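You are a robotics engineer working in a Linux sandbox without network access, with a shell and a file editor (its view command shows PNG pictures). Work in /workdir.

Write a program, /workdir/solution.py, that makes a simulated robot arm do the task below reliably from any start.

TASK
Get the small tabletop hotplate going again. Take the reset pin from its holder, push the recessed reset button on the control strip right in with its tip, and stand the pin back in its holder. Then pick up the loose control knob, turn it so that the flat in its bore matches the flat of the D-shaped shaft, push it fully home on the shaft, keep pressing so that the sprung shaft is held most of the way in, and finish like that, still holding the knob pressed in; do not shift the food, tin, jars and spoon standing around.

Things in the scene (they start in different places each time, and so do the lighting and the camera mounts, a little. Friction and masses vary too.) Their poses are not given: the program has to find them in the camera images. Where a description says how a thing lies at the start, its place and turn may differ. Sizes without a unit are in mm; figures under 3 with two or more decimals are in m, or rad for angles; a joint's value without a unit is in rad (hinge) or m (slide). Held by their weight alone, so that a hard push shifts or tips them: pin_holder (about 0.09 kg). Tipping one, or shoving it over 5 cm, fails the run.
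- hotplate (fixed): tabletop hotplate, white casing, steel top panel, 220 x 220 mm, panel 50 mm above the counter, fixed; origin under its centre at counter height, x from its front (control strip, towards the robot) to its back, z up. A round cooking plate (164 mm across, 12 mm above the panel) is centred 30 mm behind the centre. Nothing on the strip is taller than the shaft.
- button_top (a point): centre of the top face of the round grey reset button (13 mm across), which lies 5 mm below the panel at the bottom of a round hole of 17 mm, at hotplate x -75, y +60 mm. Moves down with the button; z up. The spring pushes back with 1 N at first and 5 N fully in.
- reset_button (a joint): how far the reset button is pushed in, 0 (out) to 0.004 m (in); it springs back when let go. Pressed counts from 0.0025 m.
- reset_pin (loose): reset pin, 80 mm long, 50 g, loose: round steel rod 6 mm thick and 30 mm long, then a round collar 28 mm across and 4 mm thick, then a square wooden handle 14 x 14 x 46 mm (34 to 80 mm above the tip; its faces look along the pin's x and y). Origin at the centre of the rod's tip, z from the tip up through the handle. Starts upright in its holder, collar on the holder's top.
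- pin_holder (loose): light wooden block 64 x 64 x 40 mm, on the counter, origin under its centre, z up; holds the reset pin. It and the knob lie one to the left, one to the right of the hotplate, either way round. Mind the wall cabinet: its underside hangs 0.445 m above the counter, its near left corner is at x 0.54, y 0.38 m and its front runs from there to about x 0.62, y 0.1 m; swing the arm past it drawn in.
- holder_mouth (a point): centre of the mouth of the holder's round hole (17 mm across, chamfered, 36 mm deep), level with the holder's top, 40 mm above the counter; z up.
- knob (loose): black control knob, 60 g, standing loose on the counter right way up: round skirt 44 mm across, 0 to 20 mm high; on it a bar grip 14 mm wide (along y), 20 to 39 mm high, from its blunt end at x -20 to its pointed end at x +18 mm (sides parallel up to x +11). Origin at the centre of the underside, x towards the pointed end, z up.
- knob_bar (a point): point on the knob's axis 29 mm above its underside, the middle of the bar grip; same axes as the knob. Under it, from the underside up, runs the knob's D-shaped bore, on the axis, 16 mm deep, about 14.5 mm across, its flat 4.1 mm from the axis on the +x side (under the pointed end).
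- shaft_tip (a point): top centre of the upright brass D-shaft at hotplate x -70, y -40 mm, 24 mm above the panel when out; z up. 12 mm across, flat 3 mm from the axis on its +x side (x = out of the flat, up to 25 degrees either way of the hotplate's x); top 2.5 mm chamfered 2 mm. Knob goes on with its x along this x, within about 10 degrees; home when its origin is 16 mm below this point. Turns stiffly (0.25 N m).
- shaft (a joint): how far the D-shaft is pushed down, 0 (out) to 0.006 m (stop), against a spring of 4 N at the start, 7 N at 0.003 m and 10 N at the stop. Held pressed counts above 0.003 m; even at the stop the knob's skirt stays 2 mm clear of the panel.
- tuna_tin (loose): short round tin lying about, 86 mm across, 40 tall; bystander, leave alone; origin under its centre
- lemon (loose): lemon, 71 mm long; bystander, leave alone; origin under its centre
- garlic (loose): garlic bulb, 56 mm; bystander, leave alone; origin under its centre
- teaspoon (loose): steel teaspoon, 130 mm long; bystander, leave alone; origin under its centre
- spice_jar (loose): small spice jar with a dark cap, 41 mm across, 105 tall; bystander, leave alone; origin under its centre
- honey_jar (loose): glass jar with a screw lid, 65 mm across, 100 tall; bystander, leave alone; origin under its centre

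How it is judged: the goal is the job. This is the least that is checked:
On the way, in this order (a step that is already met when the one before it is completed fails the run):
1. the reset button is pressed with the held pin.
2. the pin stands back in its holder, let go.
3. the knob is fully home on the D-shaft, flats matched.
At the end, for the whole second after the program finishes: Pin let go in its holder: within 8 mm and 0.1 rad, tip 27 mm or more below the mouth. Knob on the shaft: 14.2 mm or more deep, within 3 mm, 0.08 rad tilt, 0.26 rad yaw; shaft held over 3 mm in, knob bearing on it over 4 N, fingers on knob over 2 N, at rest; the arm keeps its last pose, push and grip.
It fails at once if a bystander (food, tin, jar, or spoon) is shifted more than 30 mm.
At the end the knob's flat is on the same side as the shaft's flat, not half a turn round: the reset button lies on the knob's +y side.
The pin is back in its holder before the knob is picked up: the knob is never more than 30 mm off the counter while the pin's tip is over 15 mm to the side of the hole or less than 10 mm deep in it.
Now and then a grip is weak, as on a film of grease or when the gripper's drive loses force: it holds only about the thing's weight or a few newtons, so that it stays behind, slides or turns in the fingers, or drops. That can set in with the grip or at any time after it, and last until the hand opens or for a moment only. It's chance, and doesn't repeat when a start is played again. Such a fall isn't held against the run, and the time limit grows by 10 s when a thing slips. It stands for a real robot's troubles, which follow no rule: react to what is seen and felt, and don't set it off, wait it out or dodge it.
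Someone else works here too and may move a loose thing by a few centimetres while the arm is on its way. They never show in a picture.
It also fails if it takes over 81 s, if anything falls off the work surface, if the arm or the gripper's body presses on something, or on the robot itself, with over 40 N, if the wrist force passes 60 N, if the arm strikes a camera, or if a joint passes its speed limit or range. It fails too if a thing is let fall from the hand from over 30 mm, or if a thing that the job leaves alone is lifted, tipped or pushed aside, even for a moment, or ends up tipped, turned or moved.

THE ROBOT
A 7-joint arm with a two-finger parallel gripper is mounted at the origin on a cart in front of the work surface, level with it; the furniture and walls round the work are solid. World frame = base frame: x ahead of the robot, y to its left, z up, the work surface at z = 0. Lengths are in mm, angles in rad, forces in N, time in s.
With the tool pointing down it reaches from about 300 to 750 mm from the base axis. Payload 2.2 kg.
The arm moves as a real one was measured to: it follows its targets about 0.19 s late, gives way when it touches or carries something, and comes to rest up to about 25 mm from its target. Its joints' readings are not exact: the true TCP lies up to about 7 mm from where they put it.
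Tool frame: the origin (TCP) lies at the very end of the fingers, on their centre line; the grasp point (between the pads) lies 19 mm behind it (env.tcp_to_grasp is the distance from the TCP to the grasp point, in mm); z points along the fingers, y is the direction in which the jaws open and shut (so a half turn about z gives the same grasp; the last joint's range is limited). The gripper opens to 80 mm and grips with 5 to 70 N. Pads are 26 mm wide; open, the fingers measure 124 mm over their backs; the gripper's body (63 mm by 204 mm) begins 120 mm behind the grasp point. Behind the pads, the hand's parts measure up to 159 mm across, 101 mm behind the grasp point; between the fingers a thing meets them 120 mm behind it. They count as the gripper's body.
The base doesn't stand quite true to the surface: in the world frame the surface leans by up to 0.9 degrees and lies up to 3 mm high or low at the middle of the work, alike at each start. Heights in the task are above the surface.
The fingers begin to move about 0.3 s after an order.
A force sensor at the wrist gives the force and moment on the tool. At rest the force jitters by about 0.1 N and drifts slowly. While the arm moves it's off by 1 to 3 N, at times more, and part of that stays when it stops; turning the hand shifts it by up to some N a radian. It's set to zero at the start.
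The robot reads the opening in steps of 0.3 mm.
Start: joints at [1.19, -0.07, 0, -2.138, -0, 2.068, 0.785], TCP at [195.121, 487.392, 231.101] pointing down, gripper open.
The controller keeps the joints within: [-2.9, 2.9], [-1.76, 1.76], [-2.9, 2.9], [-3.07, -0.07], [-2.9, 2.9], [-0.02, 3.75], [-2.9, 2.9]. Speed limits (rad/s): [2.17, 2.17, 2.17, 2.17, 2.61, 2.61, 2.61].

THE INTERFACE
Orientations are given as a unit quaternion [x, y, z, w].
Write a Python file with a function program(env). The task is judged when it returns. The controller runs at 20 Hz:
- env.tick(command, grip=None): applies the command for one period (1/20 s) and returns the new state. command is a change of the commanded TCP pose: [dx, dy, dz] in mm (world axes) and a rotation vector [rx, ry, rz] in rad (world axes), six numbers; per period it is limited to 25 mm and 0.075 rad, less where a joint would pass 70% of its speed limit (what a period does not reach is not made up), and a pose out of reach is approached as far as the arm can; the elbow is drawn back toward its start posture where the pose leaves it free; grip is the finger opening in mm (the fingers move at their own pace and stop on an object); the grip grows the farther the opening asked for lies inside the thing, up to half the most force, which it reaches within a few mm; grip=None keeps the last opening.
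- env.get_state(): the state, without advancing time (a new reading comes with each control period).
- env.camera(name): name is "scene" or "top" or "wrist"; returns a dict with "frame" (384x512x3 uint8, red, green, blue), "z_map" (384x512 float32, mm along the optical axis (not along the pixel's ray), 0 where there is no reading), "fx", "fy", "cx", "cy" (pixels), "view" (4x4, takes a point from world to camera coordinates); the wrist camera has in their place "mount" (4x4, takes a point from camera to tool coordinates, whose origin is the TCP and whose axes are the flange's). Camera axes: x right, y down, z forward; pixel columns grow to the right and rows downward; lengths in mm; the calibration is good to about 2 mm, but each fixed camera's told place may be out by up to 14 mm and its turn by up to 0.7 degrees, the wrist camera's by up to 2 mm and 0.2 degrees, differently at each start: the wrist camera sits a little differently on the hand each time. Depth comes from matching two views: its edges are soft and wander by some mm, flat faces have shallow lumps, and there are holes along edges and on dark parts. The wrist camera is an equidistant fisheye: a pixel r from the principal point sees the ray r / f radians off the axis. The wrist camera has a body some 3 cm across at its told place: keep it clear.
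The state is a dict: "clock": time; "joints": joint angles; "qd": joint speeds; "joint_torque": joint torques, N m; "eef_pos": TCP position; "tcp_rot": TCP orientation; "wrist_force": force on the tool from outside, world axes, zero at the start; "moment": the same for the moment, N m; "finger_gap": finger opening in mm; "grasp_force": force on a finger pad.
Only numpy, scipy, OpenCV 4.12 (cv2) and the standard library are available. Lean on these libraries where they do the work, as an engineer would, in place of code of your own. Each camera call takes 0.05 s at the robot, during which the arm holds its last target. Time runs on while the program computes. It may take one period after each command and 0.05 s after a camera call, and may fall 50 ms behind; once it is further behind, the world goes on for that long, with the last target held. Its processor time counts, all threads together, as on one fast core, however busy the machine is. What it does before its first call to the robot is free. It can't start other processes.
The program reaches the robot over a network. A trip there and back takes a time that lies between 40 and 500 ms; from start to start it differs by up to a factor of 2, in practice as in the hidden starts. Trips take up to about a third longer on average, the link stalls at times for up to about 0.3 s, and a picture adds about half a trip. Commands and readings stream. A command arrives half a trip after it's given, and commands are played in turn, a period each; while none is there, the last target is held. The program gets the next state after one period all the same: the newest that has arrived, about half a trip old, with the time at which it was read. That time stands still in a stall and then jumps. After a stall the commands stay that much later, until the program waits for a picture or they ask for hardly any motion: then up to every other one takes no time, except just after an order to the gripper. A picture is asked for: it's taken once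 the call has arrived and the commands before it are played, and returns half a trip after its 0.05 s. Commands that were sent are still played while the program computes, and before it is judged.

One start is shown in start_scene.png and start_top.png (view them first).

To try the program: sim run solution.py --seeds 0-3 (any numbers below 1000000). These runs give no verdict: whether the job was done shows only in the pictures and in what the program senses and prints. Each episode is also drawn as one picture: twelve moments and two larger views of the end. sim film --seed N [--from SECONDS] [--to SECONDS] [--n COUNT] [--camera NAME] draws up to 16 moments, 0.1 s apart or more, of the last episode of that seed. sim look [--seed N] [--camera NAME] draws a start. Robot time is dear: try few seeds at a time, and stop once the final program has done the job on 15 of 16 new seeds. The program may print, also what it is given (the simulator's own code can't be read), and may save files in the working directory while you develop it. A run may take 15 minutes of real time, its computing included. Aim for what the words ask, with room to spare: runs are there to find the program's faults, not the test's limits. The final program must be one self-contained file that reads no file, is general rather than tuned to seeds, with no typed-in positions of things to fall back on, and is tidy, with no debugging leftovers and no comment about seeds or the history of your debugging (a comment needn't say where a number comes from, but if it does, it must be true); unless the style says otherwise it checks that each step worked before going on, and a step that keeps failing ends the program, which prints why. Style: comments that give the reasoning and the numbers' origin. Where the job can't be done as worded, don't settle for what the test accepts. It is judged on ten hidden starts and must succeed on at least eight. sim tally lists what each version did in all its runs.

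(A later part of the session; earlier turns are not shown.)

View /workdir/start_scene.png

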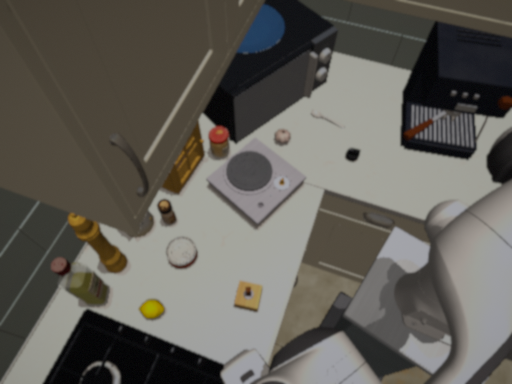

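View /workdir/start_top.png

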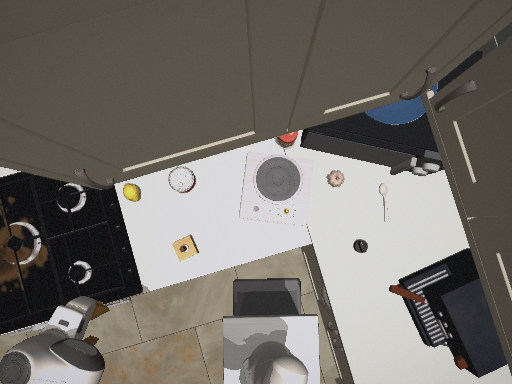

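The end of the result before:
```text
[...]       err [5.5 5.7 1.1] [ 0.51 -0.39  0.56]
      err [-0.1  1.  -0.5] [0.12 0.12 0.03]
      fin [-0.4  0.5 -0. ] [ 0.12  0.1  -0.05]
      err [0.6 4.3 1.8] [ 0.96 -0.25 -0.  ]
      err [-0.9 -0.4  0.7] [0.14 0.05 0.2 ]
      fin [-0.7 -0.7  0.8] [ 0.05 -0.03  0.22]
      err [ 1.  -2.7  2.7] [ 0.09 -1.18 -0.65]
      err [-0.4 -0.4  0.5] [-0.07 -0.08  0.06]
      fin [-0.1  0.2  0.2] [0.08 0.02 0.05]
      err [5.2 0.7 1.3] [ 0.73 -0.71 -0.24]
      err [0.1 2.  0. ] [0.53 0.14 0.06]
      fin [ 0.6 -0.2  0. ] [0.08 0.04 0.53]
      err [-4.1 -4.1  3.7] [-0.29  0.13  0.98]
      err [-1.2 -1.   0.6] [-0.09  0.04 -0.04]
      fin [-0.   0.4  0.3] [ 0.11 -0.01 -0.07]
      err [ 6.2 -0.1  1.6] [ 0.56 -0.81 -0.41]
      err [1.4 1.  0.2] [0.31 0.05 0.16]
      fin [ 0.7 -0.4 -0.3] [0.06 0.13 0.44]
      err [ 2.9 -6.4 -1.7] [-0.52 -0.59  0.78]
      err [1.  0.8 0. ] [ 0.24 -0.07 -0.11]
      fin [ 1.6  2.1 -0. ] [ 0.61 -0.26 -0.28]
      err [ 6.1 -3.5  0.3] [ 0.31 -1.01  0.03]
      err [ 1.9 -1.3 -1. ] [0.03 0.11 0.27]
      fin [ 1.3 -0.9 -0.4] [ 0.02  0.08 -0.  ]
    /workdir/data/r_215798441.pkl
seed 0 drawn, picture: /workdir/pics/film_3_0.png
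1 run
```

```bash
cd /workdir; cat > show.py <<'E'
import pickle,sys,numpy as np,cv2
d=pickle.load(open(sys.argv[1],'rb')); tags=sys.argv[2:]
P=[p for p in d['pics'] if 'mount' in p and (not tags or any(p['tag'].startswith(t) for t in tags))]
ims=[]
for p in P:
    i=p['frame'][...,::-1].copy(); cv2.putText(i,p['tag']+' %.1f'%p['s']['clock'],(5,20),0,.6,(0,0,255),2); ims.append(i)
while len(ims)%4: ims.append(ims[0]*0)
cv2.imwrite('m.png',np.vstack([np.hstack(ims[i:i+4]) for i in range(0,len(ims),4)]))
E
python3 show.py data/r_215798441.pkl holder btn sh knob
python3 -c "
import pickle,numpy as np
np.set_printoptions(suppress=True,linewidth=200,precision=2)
from scipy.spatial.transform import Rotation as Rot
d=pickle.load(open('data/r_215798441.pkl','rb'))
for i,l in enumerate(d['log']):
    if i<75 or (400<i<690 and i%5==0): print(i,round(l['clock'],2),l['cp'],l['eef_pos'],l['cp']-l['eef_pos'],np.degrees((Rot.from_quat(l['cq'])*Rot.from_quat(l['tcp_rot']).inv()).as_rotvec()),l['wrist_force'])
"
```

View /workdir/m.png

View /workdir/pics/film_3_0.png

```text
0 0.17 [194.83 484.48 224.54] [194.19 484.93 224.74] [ 0.64 -0.45 -0.2 ] [-0.   -0.   -0.01] [0.   0.06 0.07]
1 0.23 [196.76 483.2  223.93] [194.19 484.93 224.74] [ 2.57 -1.73 -0.81] [ 0.01 -0.   -0.03] [-0.04 -0.02 -0.02]
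2 0.27 [199.86 481.14 222.94] [194.17 484.93 224.73] [ 5.69 -3.79 -1.79] [ 0.02 -0.01 -0.06] [-0.04 -0.07 -0.  ]
3 0.33 [204.05 478.36 221.61] [194.15 484.94 224.74] [ 9.91 -6.58 -3.14] [ 0.03 -0.01 -0.11] [-0.04  0.02  0.07]
4 0.37 [209.24 474.92 219.96] [194.2  484.91 224.76] [15.04 -9.98 -4.81] [ 0.05 -0.02 -0.15] [-0.27  0.08  0.06]
5 0.43 [215.33 470.88 218.02] [194.78 484.59 224.64] [ 20.55 -13.7   -6.62] [ 0.08 -0.04 -0.14] [-0.47  0.1   0.27]
6 0.48 [222.23 466.3  215.82] [195.88 483.81 224.33] [ 26.35 -17.51  -8.51] [ 0.14 -0.07 -0.07] [-0.47  0.3   0.1 ]
7 0.53 [229.85 461.24 213.39] [197.39 482.64 223.76] [ 32.46 -21.4  -10.37] [ 0.22 -0.12  0.01] [-0.83  0.52 -0.37]
8 0.57 [238.11 455.76 210.77] [200.16 480.44 222.71] [ 37.96 -24.68 -11.95] [ 0.36 -0.2   0.08] [-1.38  1.14 -0.45]
9 0.63 [246.92 449.92 207.96] [204.98 476.83 221.05] [ 41.93 -26.9  -13.08] [ 0.55 -0.31  0.14] [-1.16  0.98 -0.13]
10 0.68 [256.17 443.79 205.02] [209.54 473.81 219.54] [ 46.63 -30.02 -14.52] [ 0.65 -0.39  0.16] [-1.72  0.77  0.32]
11 0.72 [265.79 437.41 201.96] [215.01 470.43 217.79] [ 50.78 -33.02 -15.83] [ 0.72 -0.46  0.17] [-1.25  0.1  -0.  ]
12 0.78 [275.67 430.85 198.81] [225.22 464.21 214.57] [ 50.45 -33.36 -15.76] [ 0.76 -0.55  0.26] [-1.33  0.53  0.31]
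13 0.83 [285.74 424.17 195.61] [233.66 458.92 211.89] [ 52.08 -34.76 -16.28] [ 0.78 -0.63  0.31] [-1.12 -0.13  0.17]
14 0.88 [295.9  417.43 192.38] [240.99 454.27 209.65] [ 54.91 -36.84 -17.27] [ 0.78 -0.68  0.33] [-0.34  0.17 -0.5 ]
15 0.93 [306.06 410.69 189.14] [251.61 447.32 206.41] [ 54.45 -36.64 -17.27] [ 0.75 -0.75  0.39] [-0.28  0.   -0.95]
16 0.98 [316.13 404.01 185.94] [260.98 440.99 203.59] [ 55.14 -36.99 -17.65] [ 0.71 -0.8   0.42] [-0.6  -0.15 -0.84]
17 1.02 [326.01 397.45 182.79] [268.98 435.45 201.3 ] [ 57.04 -38.   -18.5 ] [ 0.67 -0.83  0.43] [ 1.18  0.83 -0.08]
18 1.08 [335.63 391.07 179.73] [280.36 427.34 198.07] [ 55.27 -36.27 -18.33] [ 0.59 -0.86  0.49] [-0.14  0.99  0.27]
19 1.12 [344.88 384.93 176.79] [286.91 422.6  196.23] [ 57.97 -37.67 -19.44] [ 0.56 -0.88  0.48] [-0.47  0.57 -0.03]
20 1.18 [353.68 379.09 173.99] [298.46 414.28 192.98] [ 55.22 -35.19 -18.99] [ 0.47 -0.89  0.53] [ 0.24 -0.47  0.05]
21 1.23 [361.94 373.61 171.36] [310.   405.94 189.65] [ 51.95 -32.33 -18.29] [ 0.39 -0.88  0.58] [ 0.24  0.24 -0.17]
22 1.27 [369.57 368.55 168.93] [316.55 401.24 187.71] [ 53.02 -32.69 -18.78] [ 0.37 -0.87  0.57] [-0.1   0.08 -0.05]
23 1.32 [376.47 363.97 166.73] [327.77 393.17 184.27] [ 48.71 -29.19 -17.54] [ 0.33 -0.84  0.61] [-0.37 -0.03 -0.22]
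24 1.38 [382.56 359.93 164.8 ] [338.63 385.37 180.88] [ 43.93 -25.44 -16.09] [ 0.3  -0.79  0.65] [0.84 0.86 0.07]
25 1.43 [387.75 356.49 163.15] [346.03 380.05 178.47] [ 41.72 -23.56 -15.33] [ 0.31 -0.76  0.66] [ 0.56 -0.46 -1.03]
26 1.48 [391.94 353.71 161.81] [355.82 372.99 175.14] [ 36.12 -19.28 -13.33] [ 0.31 -0.69  0.68] [0.82 0.12 0.32]
27 1.53 [395.04 351.65 160.82] [363.45 367.23 172.3 ] [ 31.59 -15.58 -11.47] [ 0.33 -0.64  0.7 ] [ 0.09  0.24 -0.38]
28 1.58 [396.97 350.37 160.21] [370.31 361.89 169.54] [ 26.66 -11.51  -9.33] [ 0.36 -0.59  0.72] [0.66 0.26 0.13]
29 1.62 [397.63 349.93 160.  ] [375.37 357.8  167.4 ] [22.26 -7.87 -7.4 ] [ 0.39 -0.55  0.74] [0.84 0.22 0.46]
30 1.67 [397.63 349.93 160.  ] [379.82 354.11 165.4 ] [17.81 -4.17 -5.4 ] [ 0.41 -0.51  0.76] [ 1.04 -0.6  -0.17]
31 1.73 [397.63 349.93 160.  ] [385.53 349.22 162.64] [12.11  0.72 -2.64] [ 0.46 -0.47  0.77] [ 1.22 -0.05 -0.3 ]
32 1.78 [397.63 349.93 160.  ] [388.65 346.47 161.  ] [ 8.99  3.46 -1.  ] [ 0.5  -0.45  0.78] [-0.   -0.16 -0.45]
33 1.83 [397.63 349.93 160.  ] [390.81 344.56 159.8 ] [6.82 5.37 0.2 ] [ 0.52 -0.44  0.78] [ 0.74 -0.35 -0.29]
34 1.88 [397.63 349.93 160.  ] [392.08 343.42 159.03] [5.55 6.51 0.97] [ 0.54 -0.43  0.77] [ 0.74 -0.33 -0.45]
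35 1.93 [397.63 349.93 160.  ] [392.66 342.9  158.63] [4.97 7.03 1.37] [ 0.55 -0.43  0.75] [ 0.72 -0.11 -0.19]
36 1.98 [397.63 349.93 160.  ] [392.82 342.81 158.53] [4.82 7.13 1.47] [ 0.55 -0.43  0.74] [ 0.45 -0.05 -0.24]
37 2.03 [397.63 349.93 160.  ] [392.75 343.02 158.62] [4.88 6.91 1.38] [ 0.54 -0.42  0.71] [ 0.51  0.23 -0.15]
38 2.08 [397.63 349.93 160.  ] [392.61 343.38 158.72] [5.03 6.56 1.28] [ 0.53 -0.41  0.67] [ 0.16  0.05 -0.18]
39 2.13 [397.63 349.93 160.  ] [392.43 343.76 158.83] [5.2  6.17 1.17] [ 0.52 -0.4   0.63] [ 0.09  0.21 -0.19]
40 2.17 [397.63 349.93 160.  ] [392.31 343.97 158.88] [5.32 5.96 1.12] [ 0.51 -0.39  0.6 ] [ 0.04  0.22 -0.32]
41 2.23 [397.63 349.93 160.  ] [392.14 344.26 158.91] [5.49 5.67 1.09] [ 0.51 -0.39  0.56] [ 0.03  0.33 -0.2 ]
42 2.28 [398.49 350.82 160.17] [392.09 344.38 158.96] [6.4  6.44 1.21] [ 0.59 -0.45  0.64] [ 0.01  0.21 -0.15]
43 2.33 [400.38 352.77 160.55] [392.08 344.4  158.97] [8.3  8.37 1.58] [ 0.76 -0.58  0.83] [ 0.04  0.16 -0.22]
44 2.37 [402.27 354.72 160.92] [392.08 344.4  158.95] [10.19 10.31  1.97] [ 0.93 -0.72  1.03] [-0.08  0.23 -0.28]
45 2.43 [403.13 355.6  161.09] [392.18 344.36 158.99] [10.94 11.24  2.11] [ 1.01 -0.77  1.13] [-0.    0.11 -0.33]
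46 2.48 [403.13 355.6  161.09] [392.41 344.5  159.1 ] [10.72 11.1   1.99] [ 0.98 -0.75  1.11] [-0.17 -0.12 -0.39]
47 2.53 [403.13 355.6  161.09] [393.09 345.03 159.46] [10.04 10.57  1.64] [ 0.9  -0.66  1.03] [-0.68 -0.22 -0.06]
48 2.58 [403.13 355.6  161.09] [394.15 345.93 159.96] [8.98 9.68 1.13] [ 0.8  -0.53  0.91] [ 0.11 -0.02  0.08]
49 2.63 [403.13 355.6  161.09] [395.29 346.84 160.47] [7.84 8.76 0.62] [ 0.7 -0.4  0.8] [0.22 0.03 0.02]
50 2.68 [403.13 355.6  161.09] [396.18 347.61 160.82] [6.95 8.   0.27] [ 0.65 -0.32  0.72] [ 0.16  0.11 -0.15]
51 2.73 [403.13 355.6  161.09] [396.82 348.15 161.  ] [6.31 7.45 0.09] [ 0.62 -0.27  0.67] [ 0.27  0.21 -0.35]
52 2.78 [403.13 355.6  161.09] [397.21 348.47 160.98] [5.92 7.13 0.12] [ 0.61 -0.26  0.64] [ 0.39  0.11 -0.28]
53 2.83 [403.13 355.6  161.09] [397.43 348.64 160.92] [5.69 6.96 0.17] [ 0.61 -0.25  0.62] [ 0.08  0.09 -0.02]
54 2.88 [403.13 355.6  161.09] [397.61 348.77 160.82] [5.52 6.83 0.27] [ 0.62 -0.25  0.61] [ 0.11 -0.1  -0.1 ]
55 2.93 [403.13 355.6  161.09] [397.65 348.84 160.67] [5.47 6.76 0.42] [ 0.63 -0.26  0.6 ] [ 0.2   0.04 -0.02]
56 2.98 [403.13 355.6  161.09] [397.67 348.89 160.58] [5.45 6.71 0.52] [ 0.63 -0.26  0.59] [ 0.16 -0.   -0.  ]
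57 3.03 [403.13 355.6  161.09] [397.7  348.9  160.51] [5.42 6.7  0.58] [ 0.64 -0.27  0.59] [ 0.2  -0.06 -0.09]
58 3.08 [403.12 355.76 161.01] [397.72 348.94 160.52] [5.4  6.83 0.49] [ 0.65 -0.25  0.59] [ 0.23  0.06 -0.12]
59 3.13 [403.09 356.12 160.84] [397.7  348.95 160.5 ] [5.39 7.17 0.33] [ 0.7  -0.21  0.6 ] [ 0.14  0.04 -0.13]
60 3.18 [403.07 356.47 160.66] [397.71 348.96 160.51] [5.36 7.51 0.15] [ 0.73 -0.17  0.61] [ 0.2  -0.02 -0.15]
61 3.23 [403.06 356.64 160.58] [397.68 348.99 160.5 ] [5.38 7.65 0.08] [ 0.75 -0.15  0.61] [ 0.19 -0.07 -0.2 ]
62 3.28 [403.06 356.64 160.58] [397.74 348.99 160.54] [5.32 7.64 0.04] [ 0.75 -0.15  0.61] [ 0.15 -0.02 -0.05]
63 3.33 [403.06 356.64 160.58] [397.74 349.04 160.52] [5.31 7.6  0.06] [ 0.74 -0.15  0.59] [ 0.2  -0.01 -0.08]
64 3.38 [403.06 356.64 160.58] [397.79 349.09 160.48] [5.27 7.54 0.1 ] [ 0.74 -0.15  0.58] [ 0.12 -0.05 -0.11]
65 3.41 [403.06 356.64 160.58] [397.83 349.16 160.46] [5.23 7.48 0.12] [ 0.74 -0.14  0.57] [-0.01 -0.08 -0.01]
66 3.48 [403.06 356.64 160.58] [397.9  349.27 160.36] [5.16 7.37 0.22] [ 0.74 -0.15  0.55] [0.09 0.05 0.05]
67 3.53 [403.06 356.64 160.58] [397.95 349.32 160.25] [5.11 7.31 0.33] [ 0.75 -0.15  0.54] [ 0.12  0.18 -0.1 ]
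68 3.58 [403.06 356.64 160.58] [397.97 349.37 160.15] [5.08 7.27 0.43] [ 0.75 -0.15  0.54] [0.03 0.03 0.02]
69 3.63 [403.06 356.64 160.58] [397.98 349.38 160.06] [5.08 7.25 0.52] [ 0.76 -0.16  0.54] [-0.07  0.04 -0.23]
70 3.68 [403.06 356.64 160.58] [398.01 349.42 160.08] [5.05 7.22 0.5 ] [ 0.76 -0.16  0.54] [ 0.02  0.1  -0.03]
71 3.73 [403.06 356.64 160.58] [398.03 349.45 160.04] [5.03 7.19 0.54] [ 0.75 -0.16  0.54] [ 0.04  0.1  -0.11]
72 3.78 [403.06 356.64 160.58] [398.03 349.48 160.04] [5.03 7.16 0.54] [ 0.75 -0.16  0.54] [ 0.01 -0.05 -0.08]
73 3.83 [403.06 356.64 160.58] [398.04 349.46 160.02] [5.01 7.18 0.56] [ 0.75 -0.17  0.54] [-0.03  0.04 -0.09]
74 4.07 [402.95 356.5  159.39] [398.07 349.53 160.08] [ 4.89  6.98 -0.69] [ 0.73 -0.16  0.53] [0.01 0.13 0.1 ]
405 21.6 [463.86   7.67  91.79] [453.68   7.17  91.71] [10.17  0.5   0.08] [ 0.93 -0.43  0.23] [ 4.68 -5.45  0.09]
410 21.86 [464.86   7.67  91.79] [454.57   7.2   92.16] [10.29  0.47 -0.37] [ 0.93 -0.36  0.23] [ 4.68 -5.57  0.21]
415 22.11 [465.86   7.67  91.79] [455.5    7.17  92.21] [10.35  0.5  -0.41] [ 0.93 -0.33  0.24] [ 4.57 -5.56  0.21]
420 22.35 [466.86   7.67  91.79] [456.53   7.18  92.15] [10.33  0.5  -0.35] [ 0.94 -0.31  0.25] [ 4.5  -5.27  0.05]
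425 22.61 [467.86   7.67  91.79] [457.47   7.16  92.08] [10.39  0.52 -0.29] [ 0.94 -0.3   0.26] [ 4.24 -5.5   0.24]
430 22.85 [467.86   7.67  91.79] [458.71   7.17  92.12] [ 9.15  0.5  -0.32] [ 0.94 -0.27  0.26] [ 4.69 -5.32  0.07]
435 23.11 [467.86   7.67  91.79] [459.4    7.14  91.95] [ 8.46  0.53 -0.16] [ 0.95 -0.27  0.27] [ 4.53 -5.6   0.19]
440 23.52 [466.86   7.67  91.79] [459.46   7.15  91.92] [ 7.4   0.53 -0.13] [ 0.95 -0.27  0.27] [ 4.46 -5.53  0.23]
445 23.77 [465.86   7.67  91.79] [459.41   7.2   91.89] [ 6.44  0.48 -0.1 ] [ 0.95 -0.28  0.26] [ 4.49 -5.61  0.18]
450 24.02 [464.86   7.67  91.79] [459.45   7.19  91.93] [ 5.4   0.48 -0.14] [ 0.95 -0.27  0.27] [ 4.45 -5.54  0.08]
455 24.06 [463.86   7.67  91.79] [459.45   7.2   91.93] [ 4.41  0.47 -0.14] [ 0.95 -0.27  0.27] [ 4.49 -5.64  0.13]
460 24.5 [462.86   7.67  91.79] [459.45   7.21  91.92] [ 3.41  0.47 -0.13] [ 0.95 -0.27  0.27] [ 4.48 -5.7   0.18]
465 24.77 [461.86   7.67  91.79] [459.44   7.25  91.91] [ 2.42  0.42 -0.12] [ 0.95 -0.28  0.27] [ 4.43 -5.57  0.22]
470 25.01 [460.86   7.67  91.79] [459.45   7.28  91.93] [ 1.41  0.4  -0.13] [ 0.95 -0.27  0.27] [ 4.39 -5.6   0.23]
475 25.26 [459.86   7.67  91.79] [459.35   7.3   91.86] [ 0.5   0.37 -0.06] [ 0.95 -0.28  0.27] [ 4.54 -5.74  0.24]
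480 25.52 [459.86   7.67  91.79] [458.71   7.31  91.42] [1.14 0.36 0.37] [ 0.95 -0.35  0.26] [ 4.59 -5.55  0.13]
485 25.78 [459.86   8.67  91.79] [458.71   7.32  91.41] [1.15 1.36 0.38] [ 0.95 -0.35  0.27] [ 4.62 -5.5   0.3 ]
490 26.2 [459.86   9.67  91.79] [458.69   7.62  91.41] [1.17 2.05 0.38] [ 0.94 -0.35  0.24] [ 4.37 -5.78  0.01]
495 26.46 [459.86  10.67  91.79] [458.66   8.96  91.39] [1.2  1.72 0.41] [ 0.93 -0.35  0.11] [ 4.39 -5.7   0.18]
500 26.71 [459.86  11.67  91.79] [458.66   9.81  91.41] [1.19 1.86 0.38] [ 0.92 -0.35  0.03] [ 4.4  -5.74 -0.05]
505 26.92 [459.86  12.67  91.79] [458.65  10.48  91.41] [1.21 2.2  0.38] [ 0.91 -0.35 -0.04] [ 4.44 -5.68  0.02]
510 27.2 [459.86  13.67  91.79] [458.62  11.3   91.41] [1.23 2.37 0.38] [ 0.9  -0.35 -0.12] [ 4.46 -5.67  0.09]
515 27.46 [459.86  14.67  91.79] [458.62  11.81  91.42] [1.24 2.87 0.38] [ 0.89 -0.35 -0.17] [ 4.59 -5.6   0.16]
520 27.7 [459.86  15.67  91.79] [458.59  12.84  91.42] [1.27 2.84 0.38] [ 0.88 -0.35 -0.27] [ 4.51 -5.54  0.09]
525 27.96 [459.86  15.67  91.79] [458.56  13.52  91.41] [1.3  2.15 0.39] [ 0.87 -0.34 -0.34] [ 4.4  -5.51  0.07]
530 28.42 [459.86  14.67  91.79] [458.57  13.54  91.42] [1.29 1.14 0.37] [ 0.87 -0.34 -0.34] [ 4.26 -5.41  0.29]
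535 28.42 [459.86  13.67  91.79] [458.57  13.54  91.42] [1.29 0.14 0.37] [ 0.87 -0.34 -0.34] [ 4.26 -5.41  0.29]
540 28.92 [459.86  12.67  91.79] [458.55  13.52  91.41] [ 1.3  -0.84  0.39] [ 0.87 -0.35 -0.34] [ 4.35 -5.57  0.11]
545 29.17 [459.86  11.67  91.79] [458.57  13.47  91.41] [ 1.28 -1.8   0.38] [ 0.87 -0.35 -0.33] [ 4.45 -5.63  0.13]
550 29.41 [459.86  10.67  91.79] [458.58  12.74  91.41] [ 1.28 -2.07  0.38] [ 0.87 -0.35 -0.24] [ 4.41 -5.7   0.32]
555 29.67 [459.86   9.67  91.79] [458.62  11.92  91.42] [ 1.23 -2.25  0.38] [ 0.87 -0.34 -0.14] [ 4.49 -5.53 -0.12]
560 29.91 [459.86   8.67  91.79] [458.62  11.2   91.41] [ 1.23 -2.53  0.38] [ 0.87 -0.35 -0.04] [ 4.53 -5.33 -0.08]
565 30.15 [459.86   7.67  91.79] [458.63  10.46  91.4 ] [ 1.22 -2.78  0.39] [ 0.87 -0.35  0.05] [ 4.43 -5.56  0.29]
570 30.42 [459.86   7.67  91.79] [458.67   9.63  91.42] [ 1.19 -1.95  0.38] [ 0.87 -0.35  0.15] [ 4.79 -5.55  0.1 ]
575 30.87 [459.86   7.67  92.79] [458.66   9.48  91.4 ] [ 1.2  -1.8   1.39] [ 0.87 -0.35  0.17] [ 4.71 -5.51  0.29]
580 31.12 [459.86   7.67  93.79] [458.68   9.45  91.42] [ 1.18 -1.78  2.37] [ 0.87 -0.35  0.18] [ 4.73 -5.56  0.05]
585 31.36 [459.86   7.67  94.79] [458.67   9.41  91.41] [ 1.18 -1.73  3.38] [ 0.87 -0.35  0.18] [ 4.75 -5.5   0.24]
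590 31.62 [459.86   7.67  95.79] [458.66   9.35  91.4 ] [ 1.2  -1.68  4.39] [ 0.87 -0.35  0.18] [ 4.73 -5.56  0.21]
595 31.82 [459.86   7.67  96.79] [458.67   9.32  91.41] [ 1.19 -1.64  5.38] [ 0.87 -0.35  0.19] [ 4.81 -5.48  0.31]
600 32.12 [459.86   7.67  97.79] [458.68   9.28  91.41] [ 1.18 -1.6   6.39] [ 0.87 -0.35  0.19] [ 4.69 -5.43  0.22]
605 32.37 [459.86   7.67  98.79] [458.81   9.25  91.66] [ 1.05 -1.57  7.13] [ 0.87 -0.32  0.2 ] [ 4.55 -5.45  0.29]
610 32.62 [459.86   7.67  99.79] [459.35   9.2   92.69] [ 0.5  -1.52  7.1 ] [ 0.87 -0.19  0.21] [ 4.61 -5.75  0.22]
615 32.87 [459.86   7.67  99.79] [459.83   9.19  93.62] [ 0.02 -1.52  6.17] [ 0.86 -0.07  0.21] [ 4.52 -5.65  0.34]
620 33.28 [459.86   7.67  98.79] [460.     9.16  93.95] [-0.14 -1.49  4.84] [ 0.86 -0.03  0.22] [ 4.36 -5.55  0.34]
625 33.53 [459.86   7.67  97.79] [459.98   9.17  93.93] [-0.12 -1.49  3.86] [ 0.86 -0.04  0.21] [ 4.4  -5.59  0.38]
630 33.79 [459.86   7.67  96.79] [460.     9.16  93.95] [-0.14 -1.49  2.85] [ 0.86 -0.03  0.21] [ 4.34 -5.57  0.42]
635 34.04 [459.86   7.67  95.79] [460.01   9.15  93.95] [-0.15 -1.48  1.84] [ 0.86 -0.03  0.22] [ 4.45 -5.58  0.39]
640 34.29 [459.86   7.67  94.79] [460.01   9.15  93.96] [-0.16 -1.47  0.83] [ 0.86 -0.03  0.22] [ 4.38 -5.56  0.34]
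645 34.39 [459.86   7.67  93.79] [460.     9.11  93.94] [-0.14 -1.44 -0.15] [ 0.86 -0.03  0.22] [ 4.35 -5.55  0.42]
650 34.79 [459.86   7.67  92.79] [459.94   9.14  93.91] [-0.08 -1.47 -1.11] [ 0.86 -0.04  0.22] [ 4.51 -5.44  0.4 ]
655 35.04 [459.86   7.67  91.79] [459.21   9.11  93.39] [ 0.65 -1.43 -1.6 ] [ 0.87 -0.11  0.22] [ 4.57 -5.43  0.16]
660 35.29 [459.86   7.67  91.79] [458.54   9.12  92.92] [ 1.32 -1.44 -1.12] [ 0.87 -0.18  0.21] [ 4.33 -5.57  0.24]
665 35.54 [459.86   7.67  91.79] [458.14   9.11  92.63] [ 1.72 -1.43 -0.83] [ 0.87 -0.22  0.21] [ 4.56 -5.7   0.14]
670 35.98 [459.86   7.67 118.12] [458.13   9.07  92.62] [ 1.73 -1.4  25.5 ] [0.54 0.06 0.32] [ 4.55 -5.66  0.15]
675 36.23 [459.86   7.67 156.61] [459.04   9.1  103.73] [ 0.81 -1.43 52.87] [0.05 0.29 0.46] [ 4.07 -5.8  -1.42]
680 36.48 [458.08   2.41 161.26] [462.3    9.42 144.24] [-4.22 -7.01 17.02] [-0.05  0.36  0.07] [ 5.29 -5.65  0.86]
685 36.73 [448.62 -25.61 158.39] [461.01   7.78 158.84] [-12.39 -33.4   -0.45] [-0.05  0.57 -1.79] [ 4.28 -4.82  0.29]
```

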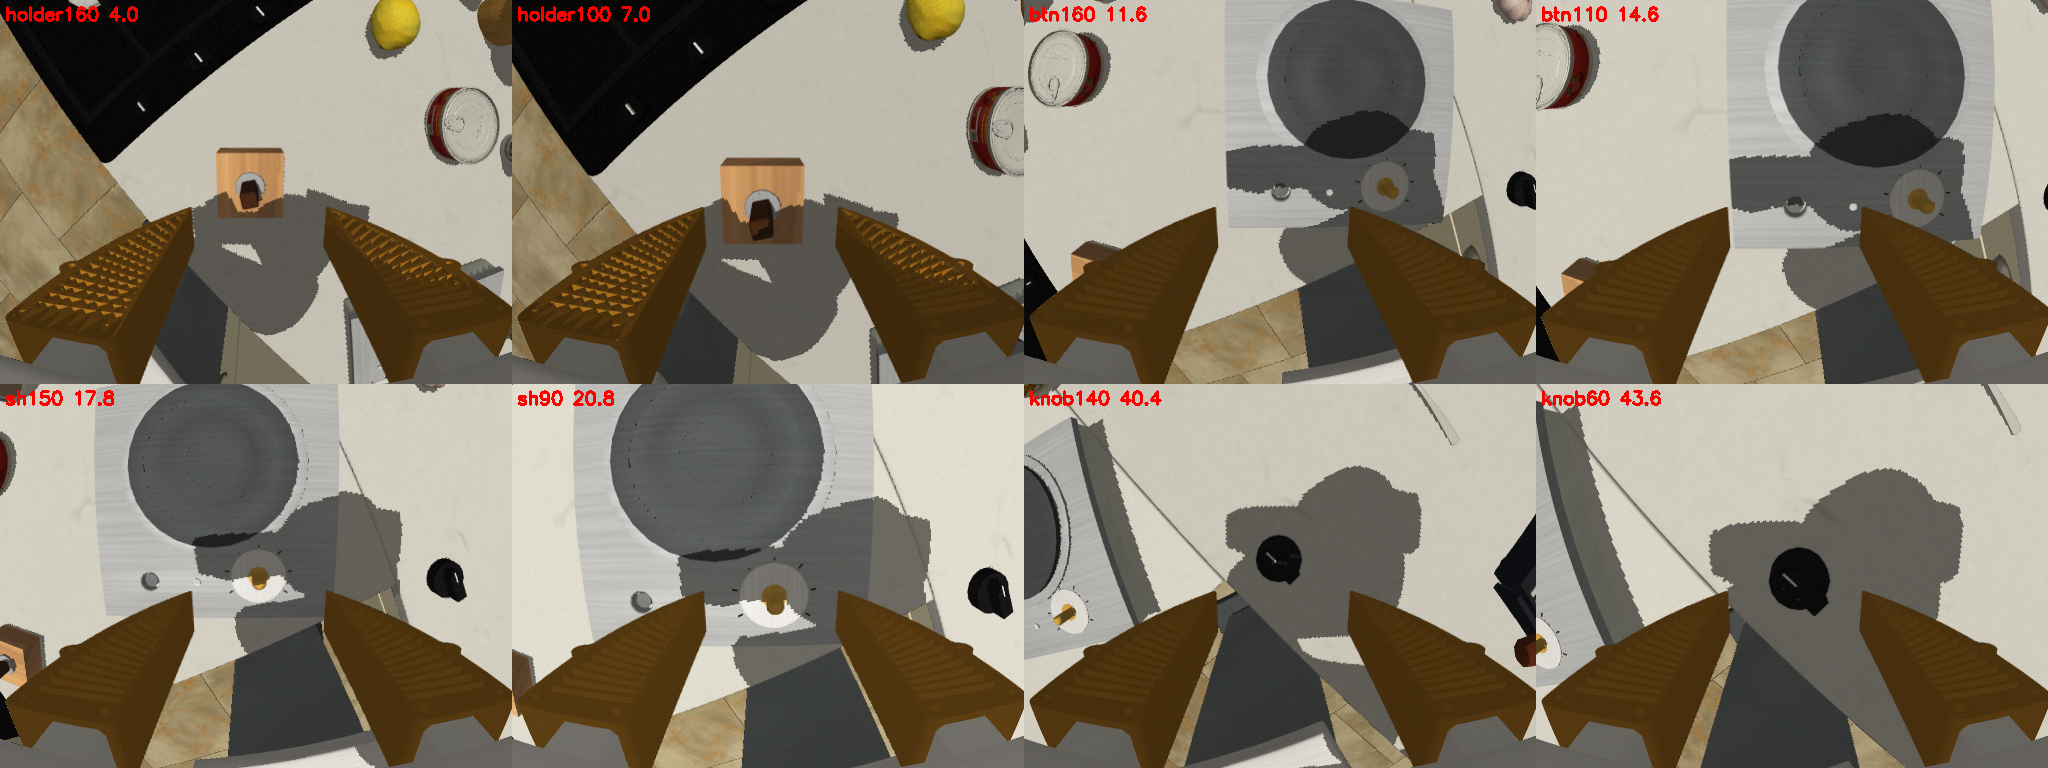

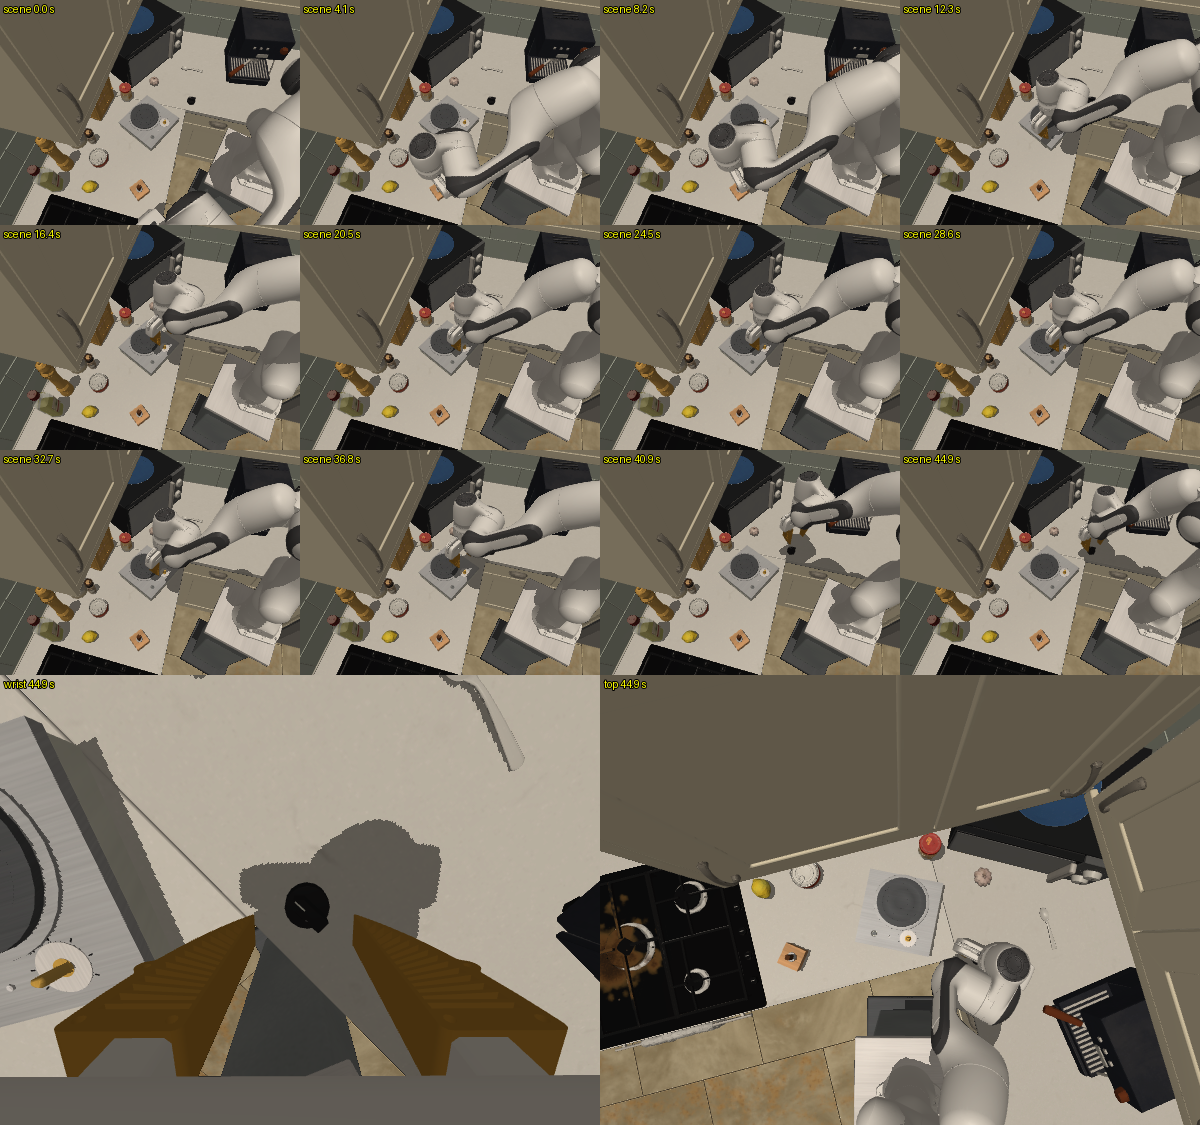

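```bash
cd /workdir; cat > z.py <<'E'
import pickle,sys,numpy as np,cv2
from scipy.spatial.transform import Rotation as Rot
def campose(p):
    T=np.eye(4);T[:3,:3]=Rot.from_quat(p['s']['tcp_rot']).as_matrix();T[:3,3]=p['s']['eef_pos']; return T@p['mount']
def wcloud(p):
    v,u=np.mgrid[:384,:512]; x=(u-p['cx'])/p['fx'];y=(v-p['cy'])/p['fy'];r=np.hypot(x,y)+1e-9;k=np.tan(r)/r;z=p['z_map']
    T=campose(p); return np.stack([x*k*z,y*k*z,z],-1)@T[:3,:3].T+T[:3,3]
def zoom(p,u,v,h,z0,z1,S=480,g=.6):
    s=np.s_[v-h:v+h,u-h:u+h]; W=wcloud(p)
    d=cv2.applyColorMap(np.clip((W[...,2]-z0)/(z1-z0)*255,0,255).astype('u1'),cv2.COLORMAP_TURBO); d[p['z_map']==0]=0
    f=(255*(p['frame'][...,::-1]/255.)**g).astype('u1')
    return np.vstack([cv2.resize(i[s],(S,S),interpolation=0) for i in (f,d)])
if __name__=='__main__':
    d=pickle.load(open('data/r_215798441.pkl','rb')); P={p['tag']:p for p in d['pics']}
    cv2.imwrite('m.png',np.hstack([zoom(P['holder100'],250,205,50,0,90),zoom(P['btn110'],259,206,24,35,65),zoom(P['sh90'],262,214,24,40,85),zoom(P['knob60'],263,196,44,-5,45)]))
    cv2.imwrite('m2.png',np.hstack([zoom(P['sh150'],259,195,24,40,85),zoom(P['btn110'],384,201,24,40,85),zoom(P['step01'],262,216,24,40,85),zoom(P['knob140'],254,176,44,-5,45)]))
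E
python3 z.py
```

View /workdir/m.png

View /workdir/m2.png

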